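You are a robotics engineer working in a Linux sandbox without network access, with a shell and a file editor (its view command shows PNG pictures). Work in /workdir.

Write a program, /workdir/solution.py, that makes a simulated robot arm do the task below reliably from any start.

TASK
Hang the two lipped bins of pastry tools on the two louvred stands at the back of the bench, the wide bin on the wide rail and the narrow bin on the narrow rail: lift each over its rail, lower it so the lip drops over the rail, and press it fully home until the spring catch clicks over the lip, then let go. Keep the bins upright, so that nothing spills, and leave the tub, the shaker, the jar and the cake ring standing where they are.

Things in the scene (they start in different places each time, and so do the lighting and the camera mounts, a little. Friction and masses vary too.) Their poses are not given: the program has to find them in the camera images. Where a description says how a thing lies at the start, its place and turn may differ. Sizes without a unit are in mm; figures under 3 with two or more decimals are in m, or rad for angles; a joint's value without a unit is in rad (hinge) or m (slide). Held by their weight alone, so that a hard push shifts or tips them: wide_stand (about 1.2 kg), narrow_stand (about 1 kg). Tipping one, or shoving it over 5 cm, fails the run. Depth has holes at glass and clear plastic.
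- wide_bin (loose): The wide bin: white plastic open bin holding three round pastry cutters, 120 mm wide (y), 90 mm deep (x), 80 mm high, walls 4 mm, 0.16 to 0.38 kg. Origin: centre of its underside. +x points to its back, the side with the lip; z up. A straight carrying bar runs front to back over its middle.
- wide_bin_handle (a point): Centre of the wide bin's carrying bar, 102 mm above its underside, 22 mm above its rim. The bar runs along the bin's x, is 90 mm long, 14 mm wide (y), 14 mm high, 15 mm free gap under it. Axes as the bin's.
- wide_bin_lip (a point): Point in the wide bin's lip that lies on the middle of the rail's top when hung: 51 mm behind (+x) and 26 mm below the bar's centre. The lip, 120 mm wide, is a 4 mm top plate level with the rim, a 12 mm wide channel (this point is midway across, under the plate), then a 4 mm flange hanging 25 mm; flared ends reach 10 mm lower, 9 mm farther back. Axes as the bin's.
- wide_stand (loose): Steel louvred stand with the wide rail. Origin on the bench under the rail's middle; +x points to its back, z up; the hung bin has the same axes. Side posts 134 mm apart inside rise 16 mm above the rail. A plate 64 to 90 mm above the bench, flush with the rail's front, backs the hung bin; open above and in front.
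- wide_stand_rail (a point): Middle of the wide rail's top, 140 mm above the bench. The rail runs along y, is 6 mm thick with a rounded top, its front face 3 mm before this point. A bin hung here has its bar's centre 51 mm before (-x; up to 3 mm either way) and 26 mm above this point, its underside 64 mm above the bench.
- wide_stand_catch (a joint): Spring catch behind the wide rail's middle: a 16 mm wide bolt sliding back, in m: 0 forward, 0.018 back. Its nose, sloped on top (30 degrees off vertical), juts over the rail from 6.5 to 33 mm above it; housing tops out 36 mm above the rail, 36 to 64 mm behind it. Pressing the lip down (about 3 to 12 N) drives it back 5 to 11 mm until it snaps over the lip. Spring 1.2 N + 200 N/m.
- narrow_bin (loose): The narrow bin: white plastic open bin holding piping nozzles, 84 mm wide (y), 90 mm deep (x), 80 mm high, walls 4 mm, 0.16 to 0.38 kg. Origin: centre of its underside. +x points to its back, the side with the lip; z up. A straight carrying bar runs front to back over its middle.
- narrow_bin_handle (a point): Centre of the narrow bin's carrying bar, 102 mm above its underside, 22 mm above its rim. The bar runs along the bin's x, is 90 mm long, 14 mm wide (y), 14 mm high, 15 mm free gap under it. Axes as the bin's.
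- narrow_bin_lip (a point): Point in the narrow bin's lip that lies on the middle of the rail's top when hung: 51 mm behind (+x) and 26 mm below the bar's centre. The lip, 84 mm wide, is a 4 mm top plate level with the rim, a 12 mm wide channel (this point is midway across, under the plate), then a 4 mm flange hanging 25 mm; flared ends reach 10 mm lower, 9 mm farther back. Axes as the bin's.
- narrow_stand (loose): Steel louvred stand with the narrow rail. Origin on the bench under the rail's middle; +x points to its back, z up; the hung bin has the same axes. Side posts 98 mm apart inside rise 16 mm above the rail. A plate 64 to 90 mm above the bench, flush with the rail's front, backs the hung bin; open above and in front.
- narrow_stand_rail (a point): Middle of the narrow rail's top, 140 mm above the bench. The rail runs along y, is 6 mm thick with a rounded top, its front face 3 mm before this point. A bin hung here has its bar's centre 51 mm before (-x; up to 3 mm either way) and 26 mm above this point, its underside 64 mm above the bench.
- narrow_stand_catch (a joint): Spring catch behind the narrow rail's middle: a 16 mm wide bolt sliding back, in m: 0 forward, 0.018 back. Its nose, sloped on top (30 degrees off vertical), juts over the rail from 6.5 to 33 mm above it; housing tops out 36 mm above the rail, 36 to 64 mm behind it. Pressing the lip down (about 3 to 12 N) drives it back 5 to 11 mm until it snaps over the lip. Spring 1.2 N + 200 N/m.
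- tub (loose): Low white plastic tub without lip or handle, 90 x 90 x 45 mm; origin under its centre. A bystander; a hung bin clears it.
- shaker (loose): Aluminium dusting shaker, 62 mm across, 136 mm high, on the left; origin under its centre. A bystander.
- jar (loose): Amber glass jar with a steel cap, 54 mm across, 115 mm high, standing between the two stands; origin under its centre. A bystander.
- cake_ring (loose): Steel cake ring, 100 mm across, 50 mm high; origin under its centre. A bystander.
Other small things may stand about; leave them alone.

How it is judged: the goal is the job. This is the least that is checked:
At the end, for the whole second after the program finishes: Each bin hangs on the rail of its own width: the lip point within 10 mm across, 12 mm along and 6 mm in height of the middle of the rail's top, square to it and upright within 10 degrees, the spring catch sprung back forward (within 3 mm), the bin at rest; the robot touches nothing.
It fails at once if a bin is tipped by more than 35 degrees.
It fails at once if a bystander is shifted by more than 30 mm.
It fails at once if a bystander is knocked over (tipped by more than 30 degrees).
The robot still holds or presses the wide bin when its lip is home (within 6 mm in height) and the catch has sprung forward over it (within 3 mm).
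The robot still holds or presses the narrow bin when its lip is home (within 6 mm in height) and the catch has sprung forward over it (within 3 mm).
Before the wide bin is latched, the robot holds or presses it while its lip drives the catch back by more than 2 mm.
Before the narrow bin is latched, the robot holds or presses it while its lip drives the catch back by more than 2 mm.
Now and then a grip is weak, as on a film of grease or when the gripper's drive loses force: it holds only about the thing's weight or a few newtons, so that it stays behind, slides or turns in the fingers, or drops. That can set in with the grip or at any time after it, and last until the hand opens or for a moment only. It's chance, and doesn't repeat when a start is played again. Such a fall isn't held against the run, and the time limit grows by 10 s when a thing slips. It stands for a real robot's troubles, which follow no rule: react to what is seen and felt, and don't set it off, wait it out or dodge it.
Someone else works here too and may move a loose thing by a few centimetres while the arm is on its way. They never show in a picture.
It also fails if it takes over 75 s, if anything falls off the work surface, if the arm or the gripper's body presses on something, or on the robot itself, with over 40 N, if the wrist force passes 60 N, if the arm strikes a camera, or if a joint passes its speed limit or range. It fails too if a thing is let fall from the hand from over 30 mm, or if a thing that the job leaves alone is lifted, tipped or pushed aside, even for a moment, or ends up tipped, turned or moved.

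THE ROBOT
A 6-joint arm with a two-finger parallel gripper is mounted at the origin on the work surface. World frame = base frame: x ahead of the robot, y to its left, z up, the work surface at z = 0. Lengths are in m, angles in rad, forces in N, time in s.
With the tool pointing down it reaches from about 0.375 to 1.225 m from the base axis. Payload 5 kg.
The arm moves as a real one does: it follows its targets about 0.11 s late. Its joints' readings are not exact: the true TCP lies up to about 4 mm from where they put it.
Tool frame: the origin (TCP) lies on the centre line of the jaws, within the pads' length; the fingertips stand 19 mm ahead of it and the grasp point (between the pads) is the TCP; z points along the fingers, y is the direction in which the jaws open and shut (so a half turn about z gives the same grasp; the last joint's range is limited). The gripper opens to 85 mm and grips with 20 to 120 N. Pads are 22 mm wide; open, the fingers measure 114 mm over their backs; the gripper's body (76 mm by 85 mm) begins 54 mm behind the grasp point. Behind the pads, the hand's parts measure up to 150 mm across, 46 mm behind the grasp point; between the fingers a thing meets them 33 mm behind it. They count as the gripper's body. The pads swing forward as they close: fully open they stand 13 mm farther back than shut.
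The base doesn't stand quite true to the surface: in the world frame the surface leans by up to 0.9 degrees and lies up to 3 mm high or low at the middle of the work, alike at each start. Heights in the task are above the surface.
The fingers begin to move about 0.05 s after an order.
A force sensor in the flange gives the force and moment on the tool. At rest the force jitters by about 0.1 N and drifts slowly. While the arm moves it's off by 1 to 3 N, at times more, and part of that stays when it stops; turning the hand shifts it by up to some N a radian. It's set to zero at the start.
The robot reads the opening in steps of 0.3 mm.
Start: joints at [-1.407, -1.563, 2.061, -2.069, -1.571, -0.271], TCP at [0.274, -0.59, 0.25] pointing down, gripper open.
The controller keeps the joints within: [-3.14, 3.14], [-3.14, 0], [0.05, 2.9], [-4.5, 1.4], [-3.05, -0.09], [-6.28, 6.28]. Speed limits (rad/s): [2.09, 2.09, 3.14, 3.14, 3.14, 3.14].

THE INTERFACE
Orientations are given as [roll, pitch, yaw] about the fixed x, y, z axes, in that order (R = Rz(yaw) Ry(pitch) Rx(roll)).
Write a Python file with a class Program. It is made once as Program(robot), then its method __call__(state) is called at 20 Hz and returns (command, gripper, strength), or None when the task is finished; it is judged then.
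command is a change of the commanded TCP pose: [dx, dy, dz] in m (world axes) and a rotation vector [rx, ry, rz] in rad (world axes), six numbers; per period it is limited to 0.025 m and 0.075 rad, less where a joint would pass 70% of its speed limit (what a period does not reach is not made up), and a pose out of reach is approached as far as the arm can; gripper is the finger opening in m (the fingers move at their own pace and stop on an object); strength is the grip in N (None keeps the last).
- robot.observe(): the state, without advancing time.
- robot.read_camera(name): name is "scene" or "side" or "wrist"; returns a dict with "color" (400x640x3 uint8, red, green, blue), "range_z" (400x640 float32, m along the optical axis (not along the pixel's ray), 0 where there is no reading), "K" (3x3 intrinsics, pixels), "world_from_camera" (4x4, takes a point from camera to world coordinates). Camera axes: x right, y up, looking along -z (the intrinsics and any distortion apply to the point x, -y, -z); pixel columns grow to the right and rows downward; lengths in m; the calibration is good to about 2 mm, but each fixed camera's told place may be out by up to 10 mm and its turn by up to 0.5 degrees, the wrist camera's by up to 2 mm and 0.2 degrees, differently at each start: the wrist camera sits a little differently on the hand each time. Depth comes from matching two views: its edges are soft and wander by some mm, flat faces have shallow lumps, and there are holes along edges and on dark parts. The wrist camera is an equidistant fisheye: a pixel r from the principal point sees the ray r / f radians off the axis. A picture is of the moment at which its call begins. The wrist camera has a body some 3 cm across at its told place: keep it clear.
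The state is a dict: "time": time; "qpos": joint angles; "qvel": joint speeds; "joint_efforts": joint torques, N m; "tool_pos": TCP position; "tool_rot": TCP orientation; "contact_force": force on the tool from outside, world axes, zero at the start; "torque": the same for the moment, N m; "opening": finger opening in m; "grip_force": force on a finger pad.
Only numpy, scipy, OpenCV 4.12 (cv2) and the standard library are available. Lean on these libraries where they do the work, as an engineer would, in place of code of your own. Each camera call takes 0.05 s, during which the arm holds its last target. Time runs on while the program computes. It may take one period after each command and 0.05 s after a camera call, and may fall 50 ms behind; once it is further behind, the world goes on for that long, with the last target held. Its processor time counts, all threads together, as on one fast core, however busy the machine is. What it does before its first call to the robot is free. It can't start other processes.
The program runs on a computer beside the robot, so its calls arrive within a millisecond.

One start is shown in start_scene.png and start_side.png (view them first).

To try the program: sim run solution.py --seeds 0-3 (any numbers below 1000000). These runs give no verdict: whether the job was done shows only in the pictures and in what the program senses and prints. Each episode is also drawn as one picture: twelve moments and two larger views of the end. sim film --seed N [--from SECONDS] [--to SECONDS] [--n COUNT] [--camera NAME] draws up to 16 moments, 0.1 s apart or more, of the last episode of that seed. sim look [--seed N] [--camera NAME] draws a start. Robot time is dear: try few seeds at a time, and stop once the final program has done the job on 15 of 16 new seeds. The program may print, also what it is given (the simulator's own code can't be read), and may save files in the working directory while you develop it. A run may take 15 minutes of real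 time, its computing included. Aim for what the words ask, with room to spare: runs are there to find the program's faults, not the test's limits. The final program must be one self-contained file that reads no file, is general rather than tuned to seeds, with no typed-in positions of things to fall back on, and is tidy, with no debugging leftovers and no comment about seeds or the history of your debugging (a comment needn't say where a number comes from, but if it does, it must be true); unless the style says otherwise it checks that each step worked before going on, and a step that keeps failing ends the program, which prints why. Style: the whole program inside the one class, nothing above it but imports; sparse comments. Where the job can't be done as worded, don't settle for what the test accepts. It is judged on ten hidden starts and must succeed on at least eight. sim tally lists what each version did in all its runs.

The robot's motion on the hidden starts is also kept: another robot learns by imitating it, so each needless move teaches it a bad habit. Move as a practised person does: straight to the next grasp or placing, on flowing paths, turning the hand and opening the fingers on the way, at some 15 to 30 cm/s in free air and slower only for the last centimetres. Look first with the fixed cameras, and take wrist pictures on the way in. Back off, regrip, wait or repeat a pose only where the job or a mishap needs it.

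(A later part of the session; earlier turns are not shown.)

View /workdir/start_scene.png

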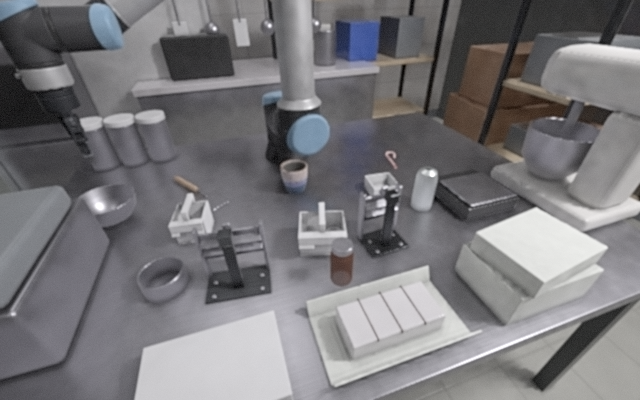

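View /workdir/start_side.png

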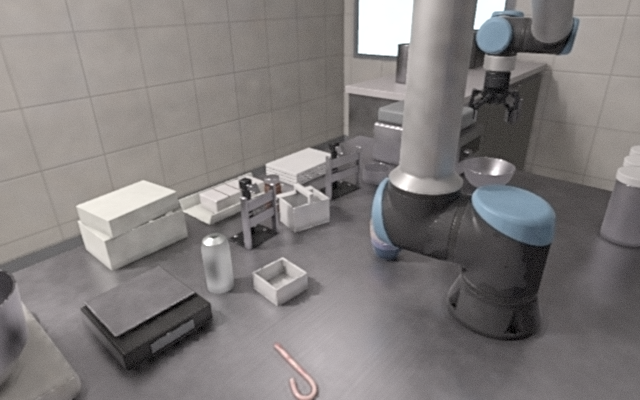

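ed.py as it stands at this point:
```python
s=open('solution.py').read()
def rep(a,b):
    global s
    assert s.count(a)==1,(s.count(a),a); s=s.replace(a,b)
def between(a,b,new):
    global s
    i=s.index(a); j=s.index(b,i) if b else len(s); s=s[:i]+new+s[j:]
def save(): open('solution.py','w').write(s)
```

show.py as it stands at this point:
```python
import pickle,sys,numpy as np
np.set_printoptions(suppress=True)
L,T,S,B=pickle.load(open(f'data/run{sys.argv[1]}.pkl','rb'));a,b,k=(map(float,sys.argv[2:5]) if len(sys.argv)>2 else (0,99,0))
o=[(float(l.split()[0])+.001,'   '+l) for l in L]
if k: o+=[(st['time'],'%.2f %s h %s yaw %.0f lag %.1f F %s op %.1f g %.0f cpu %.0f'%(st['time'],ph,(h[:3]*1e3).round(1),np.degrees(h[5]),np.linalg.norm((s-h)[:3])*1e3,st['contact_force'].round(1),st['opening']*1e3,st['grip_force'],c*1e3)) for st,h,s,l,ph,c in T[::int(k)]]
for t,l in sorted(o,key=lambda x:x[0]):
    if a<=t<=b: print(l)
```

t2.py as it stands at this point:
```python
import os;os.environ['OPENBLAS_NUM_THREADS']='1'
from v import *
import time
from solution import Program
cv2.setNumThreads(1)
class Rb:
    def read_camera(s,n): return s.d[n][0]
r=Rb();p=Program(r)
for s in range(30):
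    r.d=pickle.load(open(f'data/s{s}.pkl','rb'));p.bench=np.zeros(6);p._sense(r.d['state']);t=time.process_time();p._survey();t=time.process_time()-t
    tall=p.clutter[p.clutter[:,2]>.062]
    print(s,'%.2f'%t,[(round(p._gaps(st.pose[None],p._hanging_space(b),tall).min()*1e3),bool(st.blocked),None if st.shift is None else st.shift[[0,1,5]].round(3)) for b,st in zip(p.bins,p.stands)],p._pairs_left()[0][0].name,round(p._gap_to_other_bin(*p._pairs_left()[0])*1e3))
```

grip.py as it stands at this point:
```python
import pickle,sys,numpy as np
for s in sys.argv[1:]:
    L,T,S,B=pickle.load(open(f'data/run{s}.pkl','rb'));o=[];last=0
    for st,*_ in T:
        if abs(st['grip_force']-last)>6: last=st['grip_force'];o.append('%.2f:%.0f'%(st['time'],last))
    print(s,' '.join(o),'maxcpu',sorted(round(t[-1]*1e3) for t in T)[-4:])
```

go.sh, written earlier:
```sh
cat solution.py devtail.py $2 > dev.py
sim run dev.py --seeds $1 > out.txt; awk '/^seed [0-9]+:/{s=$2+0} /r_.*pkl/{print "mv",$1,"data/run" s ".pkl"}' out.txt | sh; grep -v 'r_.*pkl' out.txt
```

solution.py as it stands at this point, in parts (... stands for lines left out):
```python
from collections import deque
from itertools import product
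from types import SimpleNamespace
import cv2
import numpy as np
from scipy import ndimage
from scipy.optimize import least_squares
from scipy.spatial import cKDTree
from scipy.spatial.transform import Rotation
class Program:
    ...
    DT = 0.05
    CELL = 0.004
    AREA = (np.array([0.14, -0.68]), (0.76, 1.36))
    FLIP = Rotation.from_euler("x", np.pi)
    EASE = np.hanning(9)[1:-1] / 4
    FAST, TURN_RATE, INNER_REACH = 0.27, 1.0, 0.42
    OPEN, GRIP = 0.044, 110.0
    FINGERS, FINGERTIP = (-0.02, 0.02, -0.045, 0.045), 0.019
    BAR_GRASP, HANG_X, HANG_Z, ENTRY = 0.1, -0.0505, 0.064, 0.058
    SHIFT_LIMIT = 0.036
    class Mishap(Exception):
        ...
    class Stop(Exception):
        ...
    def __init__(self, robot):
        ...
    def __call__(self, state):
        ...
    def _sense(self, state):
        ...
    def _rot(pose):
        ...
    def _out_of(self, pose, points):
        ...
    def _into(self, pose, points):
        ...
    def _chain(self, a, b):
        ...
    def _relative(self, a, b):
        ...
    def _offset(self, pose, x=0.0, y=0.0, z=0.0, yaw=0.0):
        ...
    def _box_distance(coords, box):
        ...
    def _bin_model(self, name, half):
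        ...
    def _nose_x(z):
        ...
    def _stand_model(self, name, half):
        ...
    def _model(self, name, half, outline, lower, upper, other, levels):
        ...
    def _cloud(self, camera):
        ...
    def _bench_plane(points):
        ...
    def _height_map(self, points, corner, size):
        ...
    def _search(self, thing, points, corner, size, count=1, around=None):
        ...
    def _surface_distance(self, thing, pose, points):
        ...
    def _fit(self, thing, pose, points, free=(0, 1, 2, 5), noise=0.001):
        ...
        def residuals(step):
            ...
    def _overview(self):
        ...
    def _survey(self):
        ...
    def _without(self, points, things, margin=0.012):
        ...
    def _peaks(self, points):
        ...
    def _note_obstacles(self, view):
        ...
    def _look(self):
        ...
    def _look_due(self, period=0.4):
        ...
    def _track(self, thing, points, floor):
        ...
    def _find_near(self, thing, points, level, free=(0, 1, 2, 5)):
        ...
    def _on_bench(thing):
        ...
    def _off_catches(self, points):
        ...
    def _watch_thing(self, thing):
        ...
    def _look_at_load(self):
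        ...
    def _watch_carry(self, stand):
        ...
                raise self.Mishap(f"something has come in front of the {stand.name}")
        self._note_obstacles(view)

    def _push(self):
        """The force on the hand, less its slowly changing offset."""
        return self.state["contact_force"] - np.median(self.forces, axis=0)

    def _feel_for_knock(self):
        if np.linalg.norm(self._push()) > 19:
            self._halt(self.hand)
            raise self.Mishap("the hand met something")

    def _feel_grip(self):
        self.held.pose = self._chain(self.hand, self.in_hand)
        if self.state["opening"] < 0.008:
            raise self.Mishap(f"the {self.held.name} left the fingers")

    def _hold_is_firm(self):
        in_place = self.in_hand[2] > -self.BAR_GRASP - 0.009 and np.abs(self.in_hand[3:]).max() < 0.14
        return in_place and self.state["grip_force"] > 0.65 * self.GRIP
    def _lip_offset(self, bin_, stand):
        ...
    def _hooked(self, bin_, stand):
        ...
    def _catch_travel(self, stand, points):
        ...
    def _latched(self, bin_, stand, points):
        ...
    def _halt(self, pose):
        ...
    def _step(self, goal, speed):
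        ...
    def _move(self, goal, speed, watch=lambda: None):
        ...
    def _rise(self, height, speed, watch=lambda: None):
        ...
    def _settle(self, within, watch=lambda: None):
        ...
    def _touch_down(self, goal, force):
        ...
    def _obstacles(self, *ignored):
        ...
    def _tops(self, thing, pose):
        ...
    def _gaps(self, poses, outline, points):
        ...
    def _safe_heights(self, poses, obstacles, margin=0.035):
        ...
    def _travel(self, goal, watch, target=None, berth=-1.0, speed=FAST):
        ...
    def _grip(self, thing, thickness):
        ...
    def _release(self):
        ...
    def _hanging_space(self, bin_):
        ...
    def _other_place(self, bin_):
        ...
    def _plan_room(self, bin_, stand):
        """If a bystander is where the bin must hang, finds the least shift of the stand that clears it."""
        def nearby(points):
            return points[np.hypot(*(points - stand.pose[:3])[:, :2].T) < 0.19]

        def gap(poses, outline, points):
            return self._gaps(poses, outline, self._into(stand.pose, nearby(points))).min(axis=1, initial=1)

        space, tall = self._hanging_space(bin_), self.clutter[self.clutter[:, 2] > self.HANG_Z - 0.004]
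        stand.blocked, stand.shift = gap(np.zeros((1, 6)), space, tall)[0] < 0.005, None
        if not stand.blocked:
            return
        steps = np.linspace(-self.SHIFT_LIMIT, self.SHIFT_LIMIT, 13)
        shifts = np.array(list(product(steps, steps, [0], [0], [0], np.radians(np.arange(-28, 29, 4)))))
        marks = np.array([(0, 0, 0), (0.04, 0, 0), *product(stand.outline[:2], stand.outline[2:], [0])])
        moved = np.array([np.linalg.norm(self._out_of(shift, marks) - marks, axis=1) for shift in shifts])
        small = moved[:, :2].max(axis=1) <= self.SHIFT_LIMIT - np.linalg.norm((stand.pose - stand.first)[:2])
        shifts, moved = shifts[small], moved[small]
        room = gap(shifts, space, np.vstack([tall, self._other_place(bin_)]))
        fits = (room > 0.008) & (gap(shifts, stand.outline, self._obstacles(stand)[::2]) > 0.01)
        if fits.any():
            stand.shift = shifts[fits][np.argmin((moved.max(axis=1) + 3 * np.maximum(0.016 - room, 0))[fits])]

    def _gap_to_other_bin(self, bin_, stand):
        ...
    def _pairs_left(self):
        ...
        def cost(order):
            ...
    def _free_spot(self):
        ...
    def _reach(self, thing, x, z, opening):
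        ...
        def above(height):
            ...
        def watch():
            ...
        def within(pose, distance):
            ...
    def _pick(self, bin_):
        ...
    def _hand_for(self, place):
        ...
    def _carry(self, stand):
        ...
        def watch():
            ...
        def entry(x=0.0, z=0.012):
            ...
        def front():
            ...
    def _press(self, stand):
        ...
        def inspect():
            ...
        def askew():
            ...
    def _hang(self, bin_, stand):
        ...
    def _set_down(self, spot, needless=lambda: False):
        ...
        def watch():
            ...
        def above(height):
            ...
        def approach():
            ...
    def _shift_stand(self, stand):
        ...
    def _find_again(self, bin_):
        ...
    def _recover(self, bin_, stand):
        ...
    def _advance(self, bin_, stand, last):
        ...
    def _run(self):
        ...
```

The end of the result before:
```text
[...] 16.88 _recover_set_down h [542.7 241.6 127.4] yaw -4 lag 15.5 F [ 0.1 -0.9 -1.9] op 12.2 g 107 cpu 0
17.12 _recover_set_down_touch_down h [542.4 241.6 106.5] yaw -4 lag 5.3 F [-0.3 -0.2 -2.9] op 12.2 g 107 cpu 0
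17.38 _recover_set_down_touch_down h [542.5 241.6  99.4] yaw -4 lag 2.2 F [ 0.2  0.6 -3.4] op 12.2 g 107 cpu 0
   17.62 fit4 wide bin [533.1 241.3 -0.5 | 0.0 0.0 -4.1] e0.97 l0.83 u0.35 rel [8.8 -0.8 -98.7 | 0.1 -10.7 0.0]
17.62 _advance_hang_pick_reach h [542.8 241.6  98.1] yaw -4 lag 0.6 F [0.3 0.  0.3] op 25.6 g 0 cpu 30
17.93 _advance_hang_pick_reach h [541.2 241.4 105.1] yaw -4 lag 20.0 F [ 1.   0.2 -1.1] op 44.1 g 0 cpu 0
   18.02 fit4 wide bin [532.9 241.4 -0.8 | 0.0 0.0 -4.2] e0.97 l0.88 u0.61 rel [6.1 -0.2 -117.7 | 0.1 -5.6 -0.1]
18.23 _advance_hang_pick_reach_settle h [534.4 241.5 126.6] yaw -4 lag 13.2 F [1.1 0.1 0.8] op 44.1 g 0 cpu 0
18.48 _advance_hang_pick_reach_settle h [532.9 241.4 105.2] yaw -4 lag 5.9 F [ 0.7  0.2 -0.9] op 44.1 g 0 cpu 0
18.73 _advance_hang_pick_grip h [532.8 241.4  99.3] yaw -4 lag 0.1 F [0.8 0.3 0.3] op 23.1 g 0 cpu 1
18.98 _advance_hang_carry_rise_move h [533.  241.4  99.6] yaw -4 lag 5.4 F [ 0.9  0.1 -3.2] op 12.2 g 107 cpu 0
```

```bash
cd /workdir; python3 - <<'E'
from ed import *
rep("""        shifts, moved = shifts[small], moved[small]
""","""        small &= moved.max(axis=1) < 0.045
        shifts, moved = shifts[small], moved[small]
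""")
save()
E
python3 show.py 8 12.9 14 0; python3 t2.py | grep True; cat solution.py; awk 'length>120' solution.py
```

```text
   13.09 fit6 wide bin [616.7 267.4 66.6 | 0.3 -1.1 0.7] e0.85 l0.81 u0.42 rel [2.1 1.0 -100.2 | 0.5 -0.9 -0.0]
   13.09 fit4 wide stand [667.7 267.6 3.3 | 0.0 0.0 0.6] e0.98 l0.43 u0.94 rel [52.9 0.8 -163.8 | 0.2 0.2 -0.1]
   13.09 catch -0.9 lip [-1.6 0.0 0.4 | 0.3 -1.1 0.0] inhand [2.1 1.0 -100.2 | 0.5 -0.9 -0.0]
   13.29 fit6 wide bin [619.4 267.0 63.6 | 0.3 -4.7 1.1] e0.85 l0.83 u0.47 rel [4.9 0.7 -101.6 | 0.5 -4.5 0.4]
   13.29 fit4 wide stand [667.5 267.6 3.5 | 0.0 0.0 0.5] e0.97 l0.43 u1.00 rel [52.8 0.9 -161.9 | 0.2 0.2 -0.1]
   13.29 catch -0.6 lip [-3.5 -0.0 0.1 | 0.3 -4.7 0.5] inhand [4.9 0.7 -101.6 | 0.5 -4.5 0.4]
1 0.73 [(79, False, None), (-28, True, None)] wide bin 512
4 0.73 [(-18, True, None), (184, False, None)] narrow bin 360
23 0.71 [(-46, True, None), (88, False, None)] narrow bin 49
24 0.72 [(96, False, None), (-15, True, None)] wide bin 10
28 0.73 [(-14, True, None), (94, False, None)] narrow bin 24
from collections import deque
from itertools import product
from types import SimpleNamespace

import cv2
import numpy as np
from scipy import ndimage
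from scipy.optimize import least_squares
from scipy.spatial import cKDTree
from scipy.spatial.transform import Rotation


class Program:
    """Hangs each bin on the rail of its own width.

    Poses are [x, y, z, roll, pitch, yaw] in the bench frame: the world frame
    levelled to the bench. The hand frame is the tool frame turned z-up.
    """

    DT = 0.05
    CELL = 0.004
    AREA = (np.array([0.14, -0.68]), (0.76, 1.36))
    FLIP = Rotation.from_euler("x", np.pi)
    EASE = np.hanning(9)[1:-1] / 4
    FAST, TURN_RATE, INNER_REACH = 0.27, 1.0, 0.42
    OPEN, GRIP = 0.044, 110.0
    FINGERS, FINGERTIP = (-0.02, 0.02, -0.045, 0.045), 0.019
    BAR_GRASP, HANG_X, HANG_Z, ENTRY = 0.1, -0.0505, 0.064, 0.058
    SHIFT_LIMIT = 0.036

    class Mishap(Exception):
        """A step went wrong and may be tried again."""

    class Stop(Exception):
        """The job cannot go on."""

    def __init__(self, robot):
        self.robot = robot
        self.bins = [self._bin_model("wide bin", 0.060), self._bin_model("narrow bin", 0.042)]
        self.stands = [self._stand_model("wide stand", 0.067), self._stand_model("narrow stand", 0.049)]
        self.bench = np.zeros(6)
        self.rays = {}
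        self.clutter = None
        self.glimpses = deque(maxlen=4)
        self.state = self.hand = self.sent = self.lead = self.trail = None
        self.held = self.in_hand = self.origin = self.grasp_height = None
        self.forces = deque(maxlen=20)
        self.fingers = 0.085
        self.last_look = -np.inf
        self.job = self._run()

    def __call__(self, state):
        self._sense(state)
        self.forces.append(state["contact_force"])
        try:
            next(self.job)
        except StopIteration:
            return None
        except self.Stop as reason:
            print(f"Stopped: {reason}")
            return None
        # The hand follows a moving average of the lead, which rounds corners and eases speed.
        self.trail.append(self.lead)
        step = self.EASE @ np.array(self.trail) - self.sent
        target = self.sent + step / max(np.linalg.norm(step[:3]) / 0.02, np.linalg.norm(step[3:]) / 0.06, 1)
        turn = (self._rot(target) * self._rot(self.sent).inv()).as_rotvec()
        command = self._rot(self.bench).apply([target[:3] - self.sent[:3], turn]).ravel()
        self.sent = target
        return command, self.fingers, self.GRIP

    def _sense(self, state):
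        self.state = state
        upright = Rotation.from_euler("xyz", state["tool_rot"]) * self.FLIP
        self.hand = self._relative(self.bench, np.r_[state["tool_pos"], upright.as_euler("xyz")])

    # Geometry

    @staticmethod
    def _rot(pose):
        return Rotation.from_euler("xyz", pose[3:])

    def _out_of(self, pose, points):
        return points @ self._rot(pose).as_matrix().T + pose[:3]

    def _into(self, pose, points):
        return (points - pose[:3]) @ self._rot(pose).as_matrix()

    def _chain(self, a, b):
        return np.r_[self._out_of(a, b[:3]), (self._rot(a) * self._rot(b)).as_euler("xyz")]

    def _relative(self, a, b):
        return np.r_[self._into(a, b[:3]), (self._rot(a).inv() * self._rot(b)).as_euler("xyz")]

    def _offset(self, pose, x=0.0, y=0.0, z=0.0, yaw=0.0):
        return self._chain(pose, np.array([x, y, z, 0, 0, yaw]))

    @staticmethod
    def _box_distance(coords, box):
        gaps = [np.maximum(lo - c, c - hi) for c, lo, hi in zip(coords, box[::2], box[1::2])]
        outside = np.sqrt(sum(np.maximum(g, 0) ** 2 for g in gaps))
        return outside + np.minimum(np.maximum.reduce(np.broadcast_arrays(*gaps)), 0)

    # Models: boxes are (x0, x1, y0, y1, z0, z1)

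    def _bin_model(self, name, half):
        lower = [(-0.045, -0.041, -half, half, 0, 0.08),
                 (0.041, 0.061, -half, half, 0, 0.08),
                 (-0.045, 0.045, half - 0.004, half, 0, 0.08),
                 (-0.045, 0.045, -half, 0.004 - half, 0, 0.08)]
        upper = [(-0.045, 0.045, -0.007, 0.007, 0.095, 0.109)]
        other = [(x, x + 0.004, -0.007, 0.007, 0, 0.109) for x in (-0.045, 0.041)]
        return self._model(name, half, (-0.045, 0.07, -half, half), lower, upper, other, (0.066, 0.092, 0.122))

    @staticmethod
    def _nose_x(z):
        return (z - 0.1465) * np.tan(np.pi / 6)

    def _stand_model(self, name, half):
        outer = half + 0.008
        lower = [(-0.003, 0.003, -half, half, 0, 0.14),
                 (-0.008, 0.012, half, outer, 0, 0.156),
                 (-0.008, 0.012, -outer, -half, 0, 0.156)]
        upper = [(0.036, 0.064, -0.014, 0.014, 0.142, 0.176),
                 (0.02, 0.036, -0.007, 0.007, 0.149, 0.165),
                 (0.016, 0.02, -0.008, 0.008, 0.147, 0.172)]
        other = [(self._nose_x(z - 0.0015), 0.02, -0.008, 0.008, 0.1465, z) for z in np.arange(0.15, 0.172, 0.003)]
        other.append((0.043, 0.057, -0.01, 0.01, 0, 0.15))
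        return self._model(name, half, (-0.01, 0.085, -outer, outer), lower, upper, other, (0.127, 0.158, 0.19))

    def _model(self, name, half, outline, lower, upper, other, levels):
        """A distance field for fitting, and top views of two height bands for searching."""
        corner = np.array([outline[0] - 0.02, outline[2] - 0.02, levels[0] - 0.015])
        far = [outline[1] + 0.02, outline[3] + 0.02, levels[2] + 0.005]
        grid = np.ix_(*[np.arange(a, b, 0.001, dtype=np.float32) for a, b in zip(corner, far)])
        field = np.minimum.reduce([self._box_distance(grid, box) for box in lower + upper + other])
        tops = [np.array([(x, y, b[5]) for b in boxes for x in np.arange(b[0] + 0.002, b[1], 0.004)
                          for y in np.arange(b[2] + 0.002, b[3], 0.004)]) for boxes in (lower, upper)]
        yaws = np.radians(np.arange(-90, 91, 6))
        u, v = np.mgrid[-26:27, -26:27] * self.CELL
        templates = []
        for yaw in yaws:
            xy = (u * np.cos(yaw) + v * np.sin(yaw), v * np.cos(yaw) - u * np.sin(yaw))
            bands = []
            for boxes, solid in ((lower, lower + upper), (upper, upper)):
                on, off = (np.min([self._box_distance(xy, b) for b in bs], axis=0) for bs in (boxes, solid))
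                full = np.exp(-(np.maximum(on, 0) / 0.003) ** 2)
                empty = (off > 0.008) & (self._box_distance(xy, outline) < 0.022)
                bands.append(full / full.sum() - 1.5 * empty / empty.sum())
            templates.append((np.dstack(bands) * [0.6, 0.4]).astype(np.float32))
        return SimpleNamespace(name=name, half=half, outline=outline, levels=levels, corner=corner, field=field,
                               tops=tops, yaws=yaws, templates=templates, pose=None, seen=-np.inf,
                               done=False, blocked=False, shift=None, first=None)

    # Perception

    def _cloud(self, camera):
        """Bench-frame points of one picture, and which of them are not smeared over an edge."""
        shot = self.robot.read_camera(camera)
        depth, k, mount = shot["range_z"], shot["K"], shot["world_from_camera"]
        if camera not in self.rays:
            v, u = np.indices(depth.shape)
            x, y = (u - k[0, 2]) / k[0, 0], (v - k[1, 2]) / k[1, 1]
            r = np.hypot(x, y) + 1e-9
            scale = np.tan(r) / r if camera == "wrist" else 1
            self.rays[camera] = np.stack([x * scale, -y * scale, -np.ones_like(x)]).reshape(3, -1).astype(np.float32)
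        smooth = cv2.morphologyEx(depth, cv2.MORPH_GRADIENT, np.ones((3, 3))) < 0.025 * depth
        turn = (self._rot(self.bench).as_matrix().T @ mount[:3, :3]).astype(np.float32)
        points = (turn @ (self.rays[camera] * depth.ravel())).T + self._into(self.bench, mount[:3, 3])
        keep = np.flatnonzero((depth.ravel() > 0) & (depth.ravel() < 1.7) & (np.abs(points[:, 2] - 0.16) < 0.2))
        return points[keep], smooth.ravel()[keep]

    @staticmethod
    def _bench_plane(points):
        sample = points[::40]
        design = np.c_[sample[:, :2], np.ones(len(sample))]
        plane = np.zeros(3)
        for band in (0.03, 0.015, 0.008, 0.005, 0.004):
            near = np.abs(sample[:, 2] - design @ plane) < band
            plane = np.linalg.lstsq(design[near], sample[near, 2], rcond=None)[0]
        return np.array([0, 0, plane[2], plane[1], -plane[0], 0])

    def _height_map(self, points, corner, size):
        shape = np.ceil(np.divide(size, self.CELL)).astype(int)
        i, j = np.rint((points[:, :2] - corner) / self.CELL).astype(int).T
        inside = (i >= 0) & (i < shape[0]) & (j >= 0) & (j < shape[1])
        heights = np.zeros(shape.prod())
        np.maximum.at(heights, (i * shape[1] + j)[inside], points[inside, 2])
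        return heights.reshape(shape).astype(np.float32)

    def _search(self, thing, points, corner, size, count=1, around=None):
        """The best matches of the thing's top view within an area, as (score, pose)."""
        heights = self._height_map(points, corner, size)
        low, middle, high = thing.levels
        bands = np.dstack([(heights > low - 0.006) & (heights <= middle),
                           (heights > middle) & (heights < high)]).astype(np.float32)
        turns = np.flatnonzero(np.abs(thing.yaws - (around or 0)) < (1.3 if around is None else 0.5))
        scores = np.array([cv2.matchTemplate(bands, thing.templates[k], cv2.TM_CCORR) for k in turns])
        best = scores.max(axis=0)
        matches = []
        for _ in range(count):
            _, score, _, (j, i) = cv2.minMaxLoc(best)
            xy = corner + (np.array([i, j]) + len(thing.templates[0]) // 2) * self.CELL
            matches.append((score, np.r_[xy, 0, 0, 0, thing.yaws[turns[scores[:, i, j].argmax()]]]))
            cv2.circle(best, (j, i), 16, -1, -1)
        return matches

    def _surface_distance(self, thing, pose, points):
        index = (self._into(pose, points) - thing.corner).T / 0.001
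        return ndimage.map_coordinates(thing.field, index, output=float, order=1, mode="nearest")

    def _fit(self, thing, pose, points, free=(0, 1, 2, 5), noise=0.001):
        """Refines a pose; also gives the share of points explained and of each band seen."""
        def residuals(step):
            return np.r_[self._surface_distance(thing, pose + step @ axes, sample) / noise, 0.1 * step]

        axes = np.diag([1, 1, 1, 15, 15, 15])[list(free)] * 0.001
        cloud = points[np.hypot(*(points[:, :2] - pose[:2]).T) < 0.16]
        for _ in range(2):
            x, y, z = self._into(pose, cloud).T
            points = cloud[(self._box_distance((x, y), thing.outline) < 0.012)
                           & (z > thing.levels[0] + 0.003) & (z < thing.levels[2])]
            if len(points) < 60:
                return SimpleNamespace(pose=pose, explained=0, lower=0, upper=0, whole=False, top=False)
            sample = points[::len(points) // 900 + 1]
            step = least_squares(residuals, np.zeros(len(axes)), loss="cauchy", ftol=1e-4, x_scale=4, max_nfev=20).x
            pose = pose + step @ axes
            if np.linalg.norm(step) < 4:
                break
        tree = cKDTree(points[::len(points) // 4000 + 1], balanced_tree=False)
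        lower, upper = (np.mean(tree.query(self._out_of(pose, top))[0] < 0.002 + 2 * noise) for top in thing.tops)
        explained = np.mean(np.abs(self._surface_distance(thing, pose, sample)) < 2.5 * noise)
        return SimpleNamespace(pose=pose, explained=explained, lower=lower, upper=upper,
                               whole=explained > 0.75 and lower > 0.4 and lower + upper > 0.95,
                               top=explained > 0.85 and upper > 0.8)

    def _overview(self):
        """What stands on the bench, from both fixed cameras, levelled and brought into register."""
        views, planes = [], []
        for camera in ("scene", "side"):
            points, solid = self._cloud(camera)
            planes.append(self._bench_plane(points))
            points = self._into(planes[-1], points)
            arm = np.hypot(*points[:, :2].T) < np.where(points[:, 2] > 0.12, 0.33, 0.28)
            hand = (np.hypot(*(points - self.hand[:3])[:, :2].T) < 0.15) & (points[:, 2] > self.hand[2] - 0.045)
            keep = (points[:, 2] > 0.018) & ~arm & ~hand
            views.append((points[keep], solid[keep]))
        scene, side = (cv2.GaussianBlur(np.minimum(self._height_map(p, *self.AREA), 0.18), (0, 0), 1)
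                       for p, _ in views)
        j, i = cv2.minMaxLoc(cv2.matchTemplate(scene, side[8:-8, 8:-8], cv2.TM_CCORR))[3]
        views[1][0][:, :2] += (np.array([i, j]) - 8) * self.CELL
        points, solid = (np.concatenate(part) for part in zip(*views))
        return points, solid, np.mean(planes, axis=0)

    def _survey(self):
        """Finds the bins and stands still to be dealt with; returns the bench's plane."""
        points, solid, plane = self._overview()
        for group in (self.stands, self.bins):
            wanted = [thing for thing in group if not thing.done]
            fresh = self._without(points, [thing for thing in self.bins + self.stands if thing.done])
            options = product(*(self._search(thing, fresh, *self.AREA, count=3) for thing in wanted))
            apart = [o for o in options if len(o) == 1 or np.linalg.norm((o[0][1] - o[1][1])[:2]) > 0.08]
            for thing, (score, pose) in zip(wanted, max(apart, key=lambda o: sum(m[0] for m in o))):
                if score < 0.25:
                    raise self.Stop(f"the {thing.name} is not seen standing upright on the bench")
                thing.pose, thing.seen = self._fit(thing, pose, fresh, noise=0.003).pose, -np.inf
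                if thing.first is None:
                    thing.first = thing.pose
        self.clutter = self._without(self._peaks(points[solid]), self.bins + self.stands)
        self.glimpses.clear()
        for bin_, stand in zip(self.bins, self.stands):
            if not stand.done:
                self._plan_room(bin_, stand)
< truncated lines 284-513 >
...  def _grip(self, thing, thickness):
        self.fingers = 0.0
        for _ in range(20):
            before = self.state["opening"]
            yield
            if self.state["grip_force"] > 1 and abs(self.state["opening"] - before) < 0.0005:
                break
        if abs(self.state["opening"] - thickness) > 0.005:
            raise self.Mishap(f"the fingers missed the {thing.name}")

    def _release(self):
        clear = min(self.state["opening"] + 0.01, 0.04)
        self.fingers, self.held = max(self.OPEN, clear + 0.012), None
        for _ in range(15):
            yield
            if self.state["opening"] > clear:
                return

    # Planning

    def _hanging_space(self, bin_):
        return self.HANG_X - 0.047, self.HANG_X + 0.045, -bin_.half, bin_.half

    def _other_place(self, bin_):
        """The top points of the other bin as it will hang."""
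        other = int(bin_ is self.bins[0])
        return self._tops(self.bins[other], self._offset(self.stands[other].pose, x=self.HANG_X, z=self.HANG_Z))

    def _plan_room(self, bin_, stand):
        """If a bystander is where the bin must hang, finds the least shift of the stand that clears it."""
        def nearby(points):
            return points[np.hypot(*(points - stand.pose[:3])[:, :2].T) < 0.19]

        def gap(poses, outline, points):
            return self._gaps(poses, outline, self._into(stand.pose, nearby(points))).min(axis=1, initial=1)

        space, tall = self._hanging_space(bin_), self.clutter[self.clutter[:, 2] > self.HANG_Z - 0.004]
        stand.blocked, stand.shift = gap(np.zeros((1, 6)), space, tall)[0] < 0.005, None
        if not stand.blocked:
            return
        steps = np.linspace(-self.SHIFT_LIMIT, self.SHIFT_LIMIT, 13)
        shifts = np.array(list(product(steps, steps, [0], [0], [0], np.radians(np.arange(-28, 29, 4)))))
        marks = np.array([(0, 0, 0), (0.04, 0, 0), *product(stand.outline[:2], stand.outline[2:], [0])])
        moved = np.array([np.linalg.norm(self._out_of(shift, marks) - marks, axis=1) for shift in shifts])
        small = moved[:, :2].max(axis=1) <= self.SHIFT_LIMIT - np.linalg.norm((stand.pose - stand.first)[:2])
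        small &= moved.max(axis=1) < 0.045
        shifts, moved = shifts[small], moved[small]
        room = gap(shifts, space, np.vstack([tall, self._other_place(bin_)]))
        fits = (room > 0.008) & (gap(shifts, stand.outline, self._obstacles(stand)[::2]) > 0.01)
        if fits.any():
            stand.shift = shifts[fits][np.argmin((moved.max(axis=1) + 3 * np.maximum(0.016 - room, 0))[fits])]

    def _gap_to_other_bin(self, bin_, stand):
        other = self.bins[int(bin_ is self.bins[0])]
        return self._gaps(stand.pose[None], self._hanging_space(bin_), self._tops(other, other.pose)).min()

    def _pairs_left(self):
        """The bins and stands left, in the order of least travel that keeps one bin out of the other's way."""
        def cost(order):
            stops = [self.hand]
            for bin_, stand in order:
                stops += [stand.pose] * int(stand.blocked) + [bin_.pose, stand.pose]
            bin_, stand = order[0]
            hindrance = max(0.04 - self._gap_to_other_bin(bin_, stand), 0) + (stand.blocked and stand.shift is None)
            return np.hypot(*np.diff(stops, axis=0).T[:2]).sum() + 100 * hindrance

        pairs = [pair for pair in zip(self.bins, self.stands) if not pair[0].done]
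        return min(pairs, pairs[::-1], key=cost) if len(pairs) > 1 else pairs

    def _free_spot(self):
        """The nearest clear place on the bench for the held bin."""
        steps = np.arange(-0.16, 0.17, 0.02)
        spots = np.array([(*(self.hand[:2] + d), self.origin[2], 0, 0, self.hand[5]) for d in product(steps, steps)])
        spots = np.vstack([self.origin, spots[np.hypot(*spots[:, :2].T) > self.INNER_REACH + 0.02]])
        points = self._obstacles(self.held)[::3]
        points = points[np.hypot(*(points - self.hand[:3])[:, :2].T) < 0.34]
        clear = self._gaps(spots, self.held.outline, points).min(axis=1, initial=1) > 0.03
        clear &= spots[:, 0] < min(stand.pose[0] for stand in self.stands)
        clear[0] = True
        hinders = self._gaps(spots, self.held.outline, self._other_place(self.held)).min(axis=1) < 0.03
        return spots[clear][np.argmin((np.hypot(*(spots - self.hand).T[:2]) + hinders)[clear])]

    # The job

    def _reach(self, thing, x, z, opening):
        """Brings the open fingers down round a point of the thing, looking on the way in."""
        def above(height):
            return lambda: self._offset(thing.pose, x=x, z=z + height)

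        def watch():
            self._watch_thing(thing)

        def within(pose, distance):
            off = self._relative(above(0)(), pose)
            return np.linalg.norm(off[:2]) + 0.05 * np.linalg.norm(off[3:]) < distance

        self.fingers = opening
        if not within(self.lead, 0.03):
            yield from self._travel(above(0.07), watch, thing)
        for _ in range(70):
            watch()
            lined_up = self.state["time"] - thing.seen < 1.0 and within(self.lead, 0.005) and within(self.sent, 0.02)
            gate = self._relative(above(0)(), self.lead)[2] > 0.042
            if gate or not lined_up:
                self._step(above(0.04)(), 0.2)
            elif self._step(above(0)(), 0.12):
                break
            yield
        else:
            raise self.Mishap(f"the {thing.name} is not where it was")
        yield from self._settle(0.005, self._feel_for_knock)

    def _pick(self, bin_):
        yield from self._reach(bin_, 0.0, self.BAR_GRASP, self.OPEN)
        yield from self._grip(bin_, 0.014)
        self.held, self.in_hand = bin_, self._relative(self.hand, bin_.pose) * [1, 0, 1, 0, 1, 0]
        self.grasp_height = self.hand[2]
        if self._on_bench(bin_):
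            self.origin = bin_.pose

    def _hand_for(self, place):
        """The hand's pose that puts the held bin at a place."""
        return self._chain(place, self._relative(self.in_hand, np.zeros(6)))

    def _carry(self, stand):
        """Lifts the held bin and brings its lip over the rail from the front."""
        def watch():
            self._watch_carry(stand)

        def entry(x=0.0, z=0.012):
            return self._hand_for(self._offset(stand.pose, x=self.HANG_X + x, z=self.HANG_Z + self.ENTRY + z))

        def front():
            ends = np.array([entry(x=-0.065), entry()])
            ends[0, 2] = max(ends[0, 2], *self._safe_heights(ends, self._obstacles(self.held, stand)))
            return ends[0]

        start = self.last_look = self.state["time"] - 0.2
        at_stand = np.linalg.norm((entry() - self.lead)[:2]) < 0.04
        lifted = entry()[2] if at_stand else self.grasp_height + 0.055
        yield from self._rise(max(lifted - self.lead[2], 0), 0.2, watch)
        yield from self._travel(front, watch, stand, berth=0.02)
        for _ in range(30):
            if stand.seen > start:
                break
            self._step(self._offset(front(), x=0.02), 0.1)
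            watch()
            yield
        else:
            stand.blocked = True
            raise self.Mishap(f"the {stand.name} is hidden or not where it was")
        yield from self._travel(entry, watch, stand, speed=0.18)
        yield from self._move(lambda: entry(z=0), 0.15, watch)

    def _press(self, stand):
        """Lowers the lip past the catch until the rail is felt; true once the catch is seen to have sprung."""
        def inspect():
            view = self._look_at_load()
            self._track(stand, view.rest, view.floor)
            return view.points

        def askew():
            return np.any(np.abs(self._lip_offset(self.held, stand)) > [0.009, 0.008, 1, 0.12, 0.15, 0.12])

        home = self._hand_for(self._offset(stand.pose, x=self.HANG_X, z=self.HANG_Z))
        for _ in range(4):
            if self._hooked(self.held, stand):
                home = self.hand - [0, 0, self._lip_offset(self.held, stand)[2], 0, 0, 0]
            bottom = home - [0, 0, 0.005, 0, 0, 0]
            for _ in range(60):
                self._feel_for_knock()
                self._feel_grip()
                height = self.hand[2] - home[2]
                if self._look_due() and 0.015 < height < self.ENTRY + 0.005:
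                    inspect()
                    if askew():
                        self._halt(self.hand)
                        return False
                if height < -0.004 or (height < 0.003 and self._push()[2] > 9):
                    break
                self._step(bottom, 0.055 if self.lead[2] > home[2] + 0.004 else 0.016)
                yield
            self._halt(self.sent)
            if self._latched(self.held, stand, inspect()):
                return True
            if askew():
                return False
            home = self.hand - [0, 0, self._lip_offset(self.held, stand)[2], 0, 0, 0]
        return False

    def _hang(self, bin_, stand):
        if not self.held:
            yield from self._pick(bin_)
        for attempt in range(2):
            if not self._hooked(bin_, stand):
                yield from self._carry(stand)
            if (yield from self._press(stand)):
                break
            if attempt or not self._hold_is_firm():
                raise self.Mishap(f"the {bin_.name} did not latch on its rail")
        yield from self._release()
        view = self._look()
        seen = self._track(bin_, view.points[::3], view.floor).whole
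        self._track(stand, self._without(view.points[::2], [bin_], 0.004), view.floor)
        if not (seen and self._latched(bin_, stand, view.points)):
            raise self.Mishap(f"the {bin_.name} did not stay latched")
        bin_.done = stand.done = True
        yield from self._rise(0.05, 0.2)

    def _set_down(self, spot, needless=lambda: False):
        """Puts the held bin on the bench, unless that becomes needless on the way."""
        def watch():
            self._feel_for_knock()
            self._feel_grip()
            if self._look_due(0.25):
                self._look_at_load()

        def above(height):
            return self._hand_for(self._offset(spot, z=height))

        def approach():
            if np.linalg.norm((above(0) - self.lead)[:2]) > 0.01:
                yield from self._travel(lambda: above(0.04), watch, speed=0.2)
            for height, speed in ((0.02, 0.18), (0.005, 0.06)):
                if self.lead[2] > above(height)[2]:
                    yield from self._move(lambda: above(height), speed, watch)

        start = self.state["time"]
        for _ in approach():
            yield
            if self.last_look > start and needless():
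                return
        yield from self._touch_down(above(0), 8)
        self.held.pose = spot
        yield from self._release()

    def _shift_stand(self, stand):
        """Takes the stand by its catch housing and eases it clear of a bystander."""
        yield from self._reach(stand, 0.05, 0.163, 0.056)
        yield from self._grip(stand, 0.028)
        wanted = self._chain(stand.pose, stand.shift)
        end = self._chain(wanted, self._relative(stand.pose, self.lead))
        yield from self._rise(0.003, 0.03)
        yield from self._move(lambda: self._offset(end, z=0.003), 0.04, self._feel_for_knock)
        yield from self._touch_down(end, 14)
        yield from self._release()
        yield from self._rise(0.06, 0.2)
        yield from self._settle(0.035)
        fit = self._fit(stand, wanted, self._look().points)
        stand.pose, error = fit.pose, self._relative(wanted, fit.pose)
        if fit.explained < 0.7 or np.linalg.norm(error[:2]) + 0.1 * abs(error[5]) > 0.006:
            raise self.Mishap(f"the {stand.name} did not follow the hand")
        print(f"Shifted the {stand.name} by {np.linalg.norm(stand.shift[:2]) * 1000:.0f} mm and "
              f"{np.degrees(stand.shift[5]):.0f} degrees: a bystander stood where its bin hangs")
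        stand.blocked = False

    def _find_again(self, bin_):
        """Looks for a bin that was put down or has fallen, perhaps onto something."""
        view = self._look()
        if self._track(bin_, view.points, view.floor).whole:
            return True
        for level in (0, 0.025, 0.05):
            fit = self._find_near(bin_, view.points, view.floor + level, free=range(6))
            if fit and fit.whole:
                bin_.pose = fit.pose
                return True
        return False

    def _recover(self, bin_, stand):
        """Frees the hand safely and finds things again."""
        if self.held and self.state["opening"] > 0.008 and not self._hooked(bin_, stand):
            just_lifted = np.linalg.norm((self.sent - self.origin)[:2]) < 0.01
            if just_lifted:
                self._halt(self.sent)
            weak = not self._hold_is_firm()
            yield from self._set_down(self.origin if just_lifted else self._free_spot(),
                                      needless=lambda: weak and self._hold_is_firm() and not stand.blocked)
            if self.held:
                return
        else:
            self._halt(self.trail[len(self.EASE) // 2])
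            yield from self._release()
        for _ in range(4):
            if not stand.blocked and self._find_again(bin_):
                return
            yield from self._rise(max(0.24 - self.lead[2], 0), self.FAST)
            yield from self._settle(0.005)
        self._survey()

    def _advance(self, bin_, stand, last):
        if stand.blocked and stand.shift is None:
            raise self.Stop(f"a bystander stands where the {bin_.name} must hang, and no small shift clears it")
        if stand.blocked:
            yield from self._shift_stand(stand)
        elif not last and not self.held and self._gap_to_other_bin(bin_, stand) < 0.008:
            # Each bin stands in the other's place.
            yield from self._pick(bin_)
            yield from self._rise(0.03, 0.2)
            yield from self._set_down(self._free_spot())
            yield from self._rise(0.05, 0.2)
        else:
            yield from self._hang(bin_, stand)

    def _run(self):
        self.bench = self._survey()
        self._sense(self.robot.observe())
        self.sent = self.hand
        self._halt(self.hand)
        troubled = None
        for _ in range(12):
            try:
                if troubled:
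                    yield from self._recover(*troubled)
                pairs = self._pairs_left()
                if not pairs:
                    yield from self._settle(0.005)
                    return
                troubled = troubled or pairs[0]
                yield from self._advance(*troubled, last=len(pairs) == 1)
                troubled = None
            except self.Mishap as mishap:
                print(f"{self.state['time']:.1f} s: {mishap}")
        raise self.Stop("the steps keep failing")
```

```bash
cd /workdir; python3 - <<'E'
from ed import *
rep("x=0.0, y=0.0, z=0.0, yaw=0.0):\n        return self._chain(pose, np.array([x, y, z, 0, 0, yaw]))","x=0.0, z=0.0):\n        return self._chain(pose, np.array([x, 0, z, 0, 0, 0]))")
rep("space, tall)[0] < 0.005, None","space, tall)[0] < 0.007, None")
rep("fits = (room > 0.008)","fits = (room > 0.009)")
rep("self.last_look = -np.inf","self.last_look = self.last_knock = -np.inf")
between("    def _feel_for_knock","    def _feel_grip",'''    def _feel_for_knock(self):
        push = self._push()
        if np.linalg.norm(push) > 19 and self.state["time"] - self.last_knock > 0.5:
            self.last_knock = self.state["time"]
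            self._halt(self.hand + np.r_[0.004 * push / np.linalg.norm(push), 0, 0, 0])
            raise self.Mishap("the hand met something")

''')
rep("""            if self._look_due(0.25):
                self._look_at_load()
""","""            if self._look_due(0.25):
                with suppress(self.Mishap):
                    self._look_at_load()
""")
rep("from itertools","from contextlib import suppress\nfrom itertools")
between("        troubled = None\n        for _",None,'''        unfinished = None
        for _ in range(12):
            try:
                if unfinished:
                    yield from self._recover(*unfinished)
                pairs = self._pairs_left()
                if not unfinished or (not self.held and self._on_bench(unfinished[0])):
                    unfinished = pairs[0]
                yield from self._advance(*unfinished, last=len(pairs) == 1)
                unfinished = None
            except self.Mishap as mishap:
                print(f"{self.state['time']:.1f} s: {mishap}")
            if all(bin_.done for bin_ in self.bins):
                yield from self._settle(0.005)
                return
        raise self.Stop("the steps above keep failing")
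''')
save()
E
sed -i 's/p._sense(r.d\[.state.\]);/&[setattr(t,"first",None) for t in p.stands];/' t2.py; python3 t2.py | grep True
sh go.sh 100-107 | grep -v drawn; python3 by.py $(seq 100 107); python3 clr.py $(seq 100 107); python3 grip.py $(seq 100 107)
```

View /workdir/a.png

```text
1 0.77 [(79, False, None), (-28, True, array([ 0.006, -0.03 ,  0.279]))] narrow bin 77
4 0.71 [(-18, True, array([ 0.   , -0.024,  0.279])), (184, False, None)] narrow bin 360
23 0.72 [(-46, True, None), (88, False, None)] narrow bin 49
24 0.72 [(96, False, None), (-15, True, array([ 0.   , -0.012,  0.279]))] narrow bin 367
28 0.72 [(-14, True, array([ 0.   , -0.018,  0.209])), (94, False, None)] wide bin 137
seed 100: ran (18.51 s, 0.61 s of it while the program computed)
  peaks (forces smoothed over 0.04 s; joint_speed as a share of its limit): {'wrist_N': 16.27, 'joint_speed': 0.31}
  printed:
    8.56 catch -0.4 lip [-3.4 -0.0 -0.3 | 0.5 -4.6 0.4] inhand [6.6 0.3 -101.1 | 0.7 -4.8 -0.1]
    16.51 catch -0.6 lip [-3.5 -0.2 0.0 | 0.1 -4.6 0.3] inhand [6.3 0.3 -101.2 | 0.4 -5.0 -0.3]
    END 17.1 [True, True]
seed 101: ran (16.37 s, 0.57 s of it while the program computed)
  peaks (forces smoothed over 0.04 s; joint_speed as a share of its limit): {'wrist_N': 24.97, 'joint_speed': 0.29}
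  printed:
    8.03 catch -0.7 lip [-3.7 0.4 -0.0 | 0.6 -4.6 0.5] inhand [6.4 0.7 -100.8 | 1.1 -4.3 -0.1]
    14.38 catch -0.6 lip [-3.6 0.4 -0.2 | 0.6 -4.8 0.4] inhand [3.5 0.6 -101.4 | 0.9 -4.3 0.2]
    END 15.0 [True, True]
seed 102: ran (16.14 s, 0.59 s of it while the program computed)
  peaks (forces smoothed over 0.04 s; joint_speed as a share of its limit): {'wrist_N': 14.37, 'joint_speed': 0.27}; upsets: ['wide_bin was moved 26 mm at 2.0 s']
  printed:
    7.04 catch -0.7 lip [-3.7 0.8 -0.2 | 0.2 -4.9 0.3] inhand [6.9 0.7 -101.5 | 0.4 -5.2 -0.2]
    14.14 catch -0.6 lip [-3.5 0.1 -0.1 | 0.1 -4.8 0.3] inhand [6.8 -0.2 -101.4 | 0.1 -4.6 0.1]
    END 14.7 [True, True]
seed 103: ran (16.29 s, 0.59 s of it while the program computed)
  peaks (forces smoothed over 0.04 s; joint_speed as a share of its limit): {'wrist_N': 15.83, 'joint_speed': 0.27}; upsets: ['wide_bin was moved 18 mm at 1.5 s']
  printed:
    7.14 catch -0.7 lip [-3.5 0.1 -0.1 | 0.3 -4.8 0.2] inhand [6.8 -0.8 -101.0 | 0.5 -4.8 -0.1]
    14.29 catch -0.8 lip [-3.6 -0.5 0.1 | -0.1 -4.3 0.1] inhand [5.6 -1.9 -100.5 | -0.2 -3.7 -0.3]
    END 14.9 [True, True]
seed 104: ran (17.48 s, 0.53 s of it while the program computed)
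  peaks (forces smoothed over 0.04 s; joint_speed as a share of its limit): {'wrist_N': 17.66, 'joint_speed': 0.41}
  printed:
    8.08 catch -0.7 lip [-3.5 0.6 -0.2 | 0.5 -5.0 0.1] inhand [7.0 0.9 -101.6 | 0.7 -5.4 -0.0]
    15.48 catch -0.4 lip [-3.5 -0.2 -0.2 | 0.3 -5.0 0.2] inhand [7.5 1.2 -101.1 | 0.6 -5.4 -0.1]
    END 16.1 [True, True]
seed 105: ran (25.73 s, 0.58 s of it while the program computed)
  peaks (forces smoothed over 0.04 s; joint_speed as a share of its limit): {'wrist_N': 16.89, 'joint_speed': 0.31}; upsets: ['wide_bin was moved 29 mm at 9.0 s']
  printed:
    Shifted the wide stand by 31 mm and -20 degrees: a bystander stood where its bin hangs
    15.63 catch -0.7 lip [-3.5 0.1 0.1 | -0.1 -4.8 0.5] inhand [5.8 -1.1 -101.6 | 0.3 -4.8 0.0]
    23.73 catch -0.7 lip [-3.4 0.2 -0.2 | 0.6 -5.0 0.4] inhand [7.1 -1.9 -101.3 | 0.7 -5.0 0.3]
    END 24.3 [True, True]
seed 106: ran (18.26 s, 0.56 s of it while the program computed)
  peaks (forces smoothed over 0.04 s; joint_speed as a share of its limit): {'wrist_N': 15.82, 'joint_speed': 0.28}
  printed:
    4.3 s: the wide bin is slipping
    8.46 catch -0.6 lip [-3.5 0.4 0.0 | 0.7 -4.9 0.8] inhand [5.9 0.3 -105.4 | 0.8 -4.6 0.0]
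    16.26 catch -0.5 lip [-3.6 -0.0 0.0 | 0.5 -4.6 0.8] inhand [6.3 0.7 -101.3 | 0.9 -4.4 0.2]
    END 16.9 [True, True]
seed 107: ran (17.48 s, 0.63 s of it while the program computed)
  peaks (forces smoothed over 0.04 s; joint_speed as a share of its limit): {'wrist_N': 18.07, 'joint_speed': 0.28}
  printed:
    8.53 catch -1.0 lip [-3.8 1.0 -0.1 | 0.7 -4.6 0.3] inhand [6.4 0.9 -100.6 | 1.2 -4.4 0.0]
    15.48 catch -0.9 lip [-3.5 0.3 -0.4 | 0.7 -5.0 0.4] inhand [7.2 0.7 -101.0 | 1.2 -4.8 -0.2]
    END 16.1 [True, True]
8 run
100 bystander shift mm h95:hidden h44:0.7 h74:0.6 h49:0.5 h134:1.3 h119:1.5 h58:0.4
101 bystander shift mm h94:0.0 h44:0.6 h156:hidden h77:0.6 h78:0.5 h77:0.0 h136:0.6 h116:0.0
102 bystander shift mm h96:0.0 h76:0.0 h76:0.0 h44:0.6 h61:0.0 h49:0.0 h135:0.6 h118:0.5
103 bystander shift mm h95:hidden h74:0.0 h45:0.6 h48:0.5 h134:0.0 h116:0.5
104 bystander shift mm h78:0.6 h43:0.7 h76:1.1 h49:0.0 h136:0.8 h116:0.6
105 bystander shift mm h78:2.2 h94:0.0 h78:1.2 h135:0.9 h45:0.0 h50:0.5 h60:0.0 h117:0.0
106 bystander shift mm h44:hidden h76:1.0 h136:0.9 h49:0.0 h117:1.3
107 bystander shift mm h94:2.8 h76:0.0 h44:1.0 h76:0.5 h136:0.0 h49:0.0 h118:0.7
100 bin clearance (0.022, 16.3, 0.042) hand (0.07, 4.5) shaker 14:(595,351) 14:(595,351) 15:(595,351) 16:(596,351) 16:(595,351) 17:(596,351)
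101 bin clearance (0.051, 12.9, 0.107) hand (0.08, 14.3) shaker 12:(617,329) 12:(618,330) 13:(618,330) 14:(619,330) 14:(618,330) 14:(619,329)
102 bin clearance (0.022, 13.9, 0.043) hand (0.094, 0.9) shaker 9:(598,330) 9:(597,332) 13:(601,333) 13:(599,332) 14:(599,332) 14:(599,332)
103 bin clearance (0.032, 3.0, 0.068) hand (0.054, 10.5) shaker 9:(668,315) 9:(667,315) 13:(667,315) 13:(668,315) 14:(668,315) 14:(669,315)
104 bin clearance (0.026, 15.3, 0.041) hand (0.088, 15.4) shaker 13:(563,319) 13:(563,318) 14:(564,318) 15:(563,318) 15:(564,318) 15:(563,318)
105 bin clearance (0.015, 14.7, 0.08) hand (0.044, 15.3) shaker 4:(490,231) 9:(477,230) 14:(475,226) 14:(480,230) 19:(476,233) 20:(477,231)
106 bin clearance (0.034, 13.5, 0.134) hand (0.09, 0.0) shaker 7:(518,318) 10:(517,318) 15:(518,320) 16:(519,319) 16:(517,318) 16:(518,318)
107 bin clearance (0.021, 8.4, 0.041) hand (0.033, 10.7) shaker 5:(556,383) 6:(557,385) 9:(554,384) 10:(555,385) 10:(557,384) 12:(546,376)
100 4.66:107 8.51:0 11.36:107 16.46:0 maxcpu [47, 48, 52, 770]
101 4.38:107 7.97:0 10.97:107 14.32:0 maxcpu [45, 48, 52, 709]
102 3.59:108 6.94:49 6.99:0 10.34:107 14.09:0 maxcpu [48, 50, 51, 752]
103 3.04:107 7.09:0 10.69:108 14.24:0 maxcpu [50, 54, 70, 717]
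104 4.38:107 8.03:0 10.33:107 15.43:0 maxcpu [47, 54, 56, 692]
105 5.38:11 5.43:110 6.43:0 10.28:107 15.58:0 17.93:107 23.68:0 maxcpu [49, 52, 54, 733]
106 3.91:107 4.26:31 4.36:110 8.41:0 12.11:107 16.21:0 maxcpu [53, 64, 71, 704]
107 3.28:107 8.48:0 10.93:107 15.43:0 maxcpu [52, 55, 57, 735]
```

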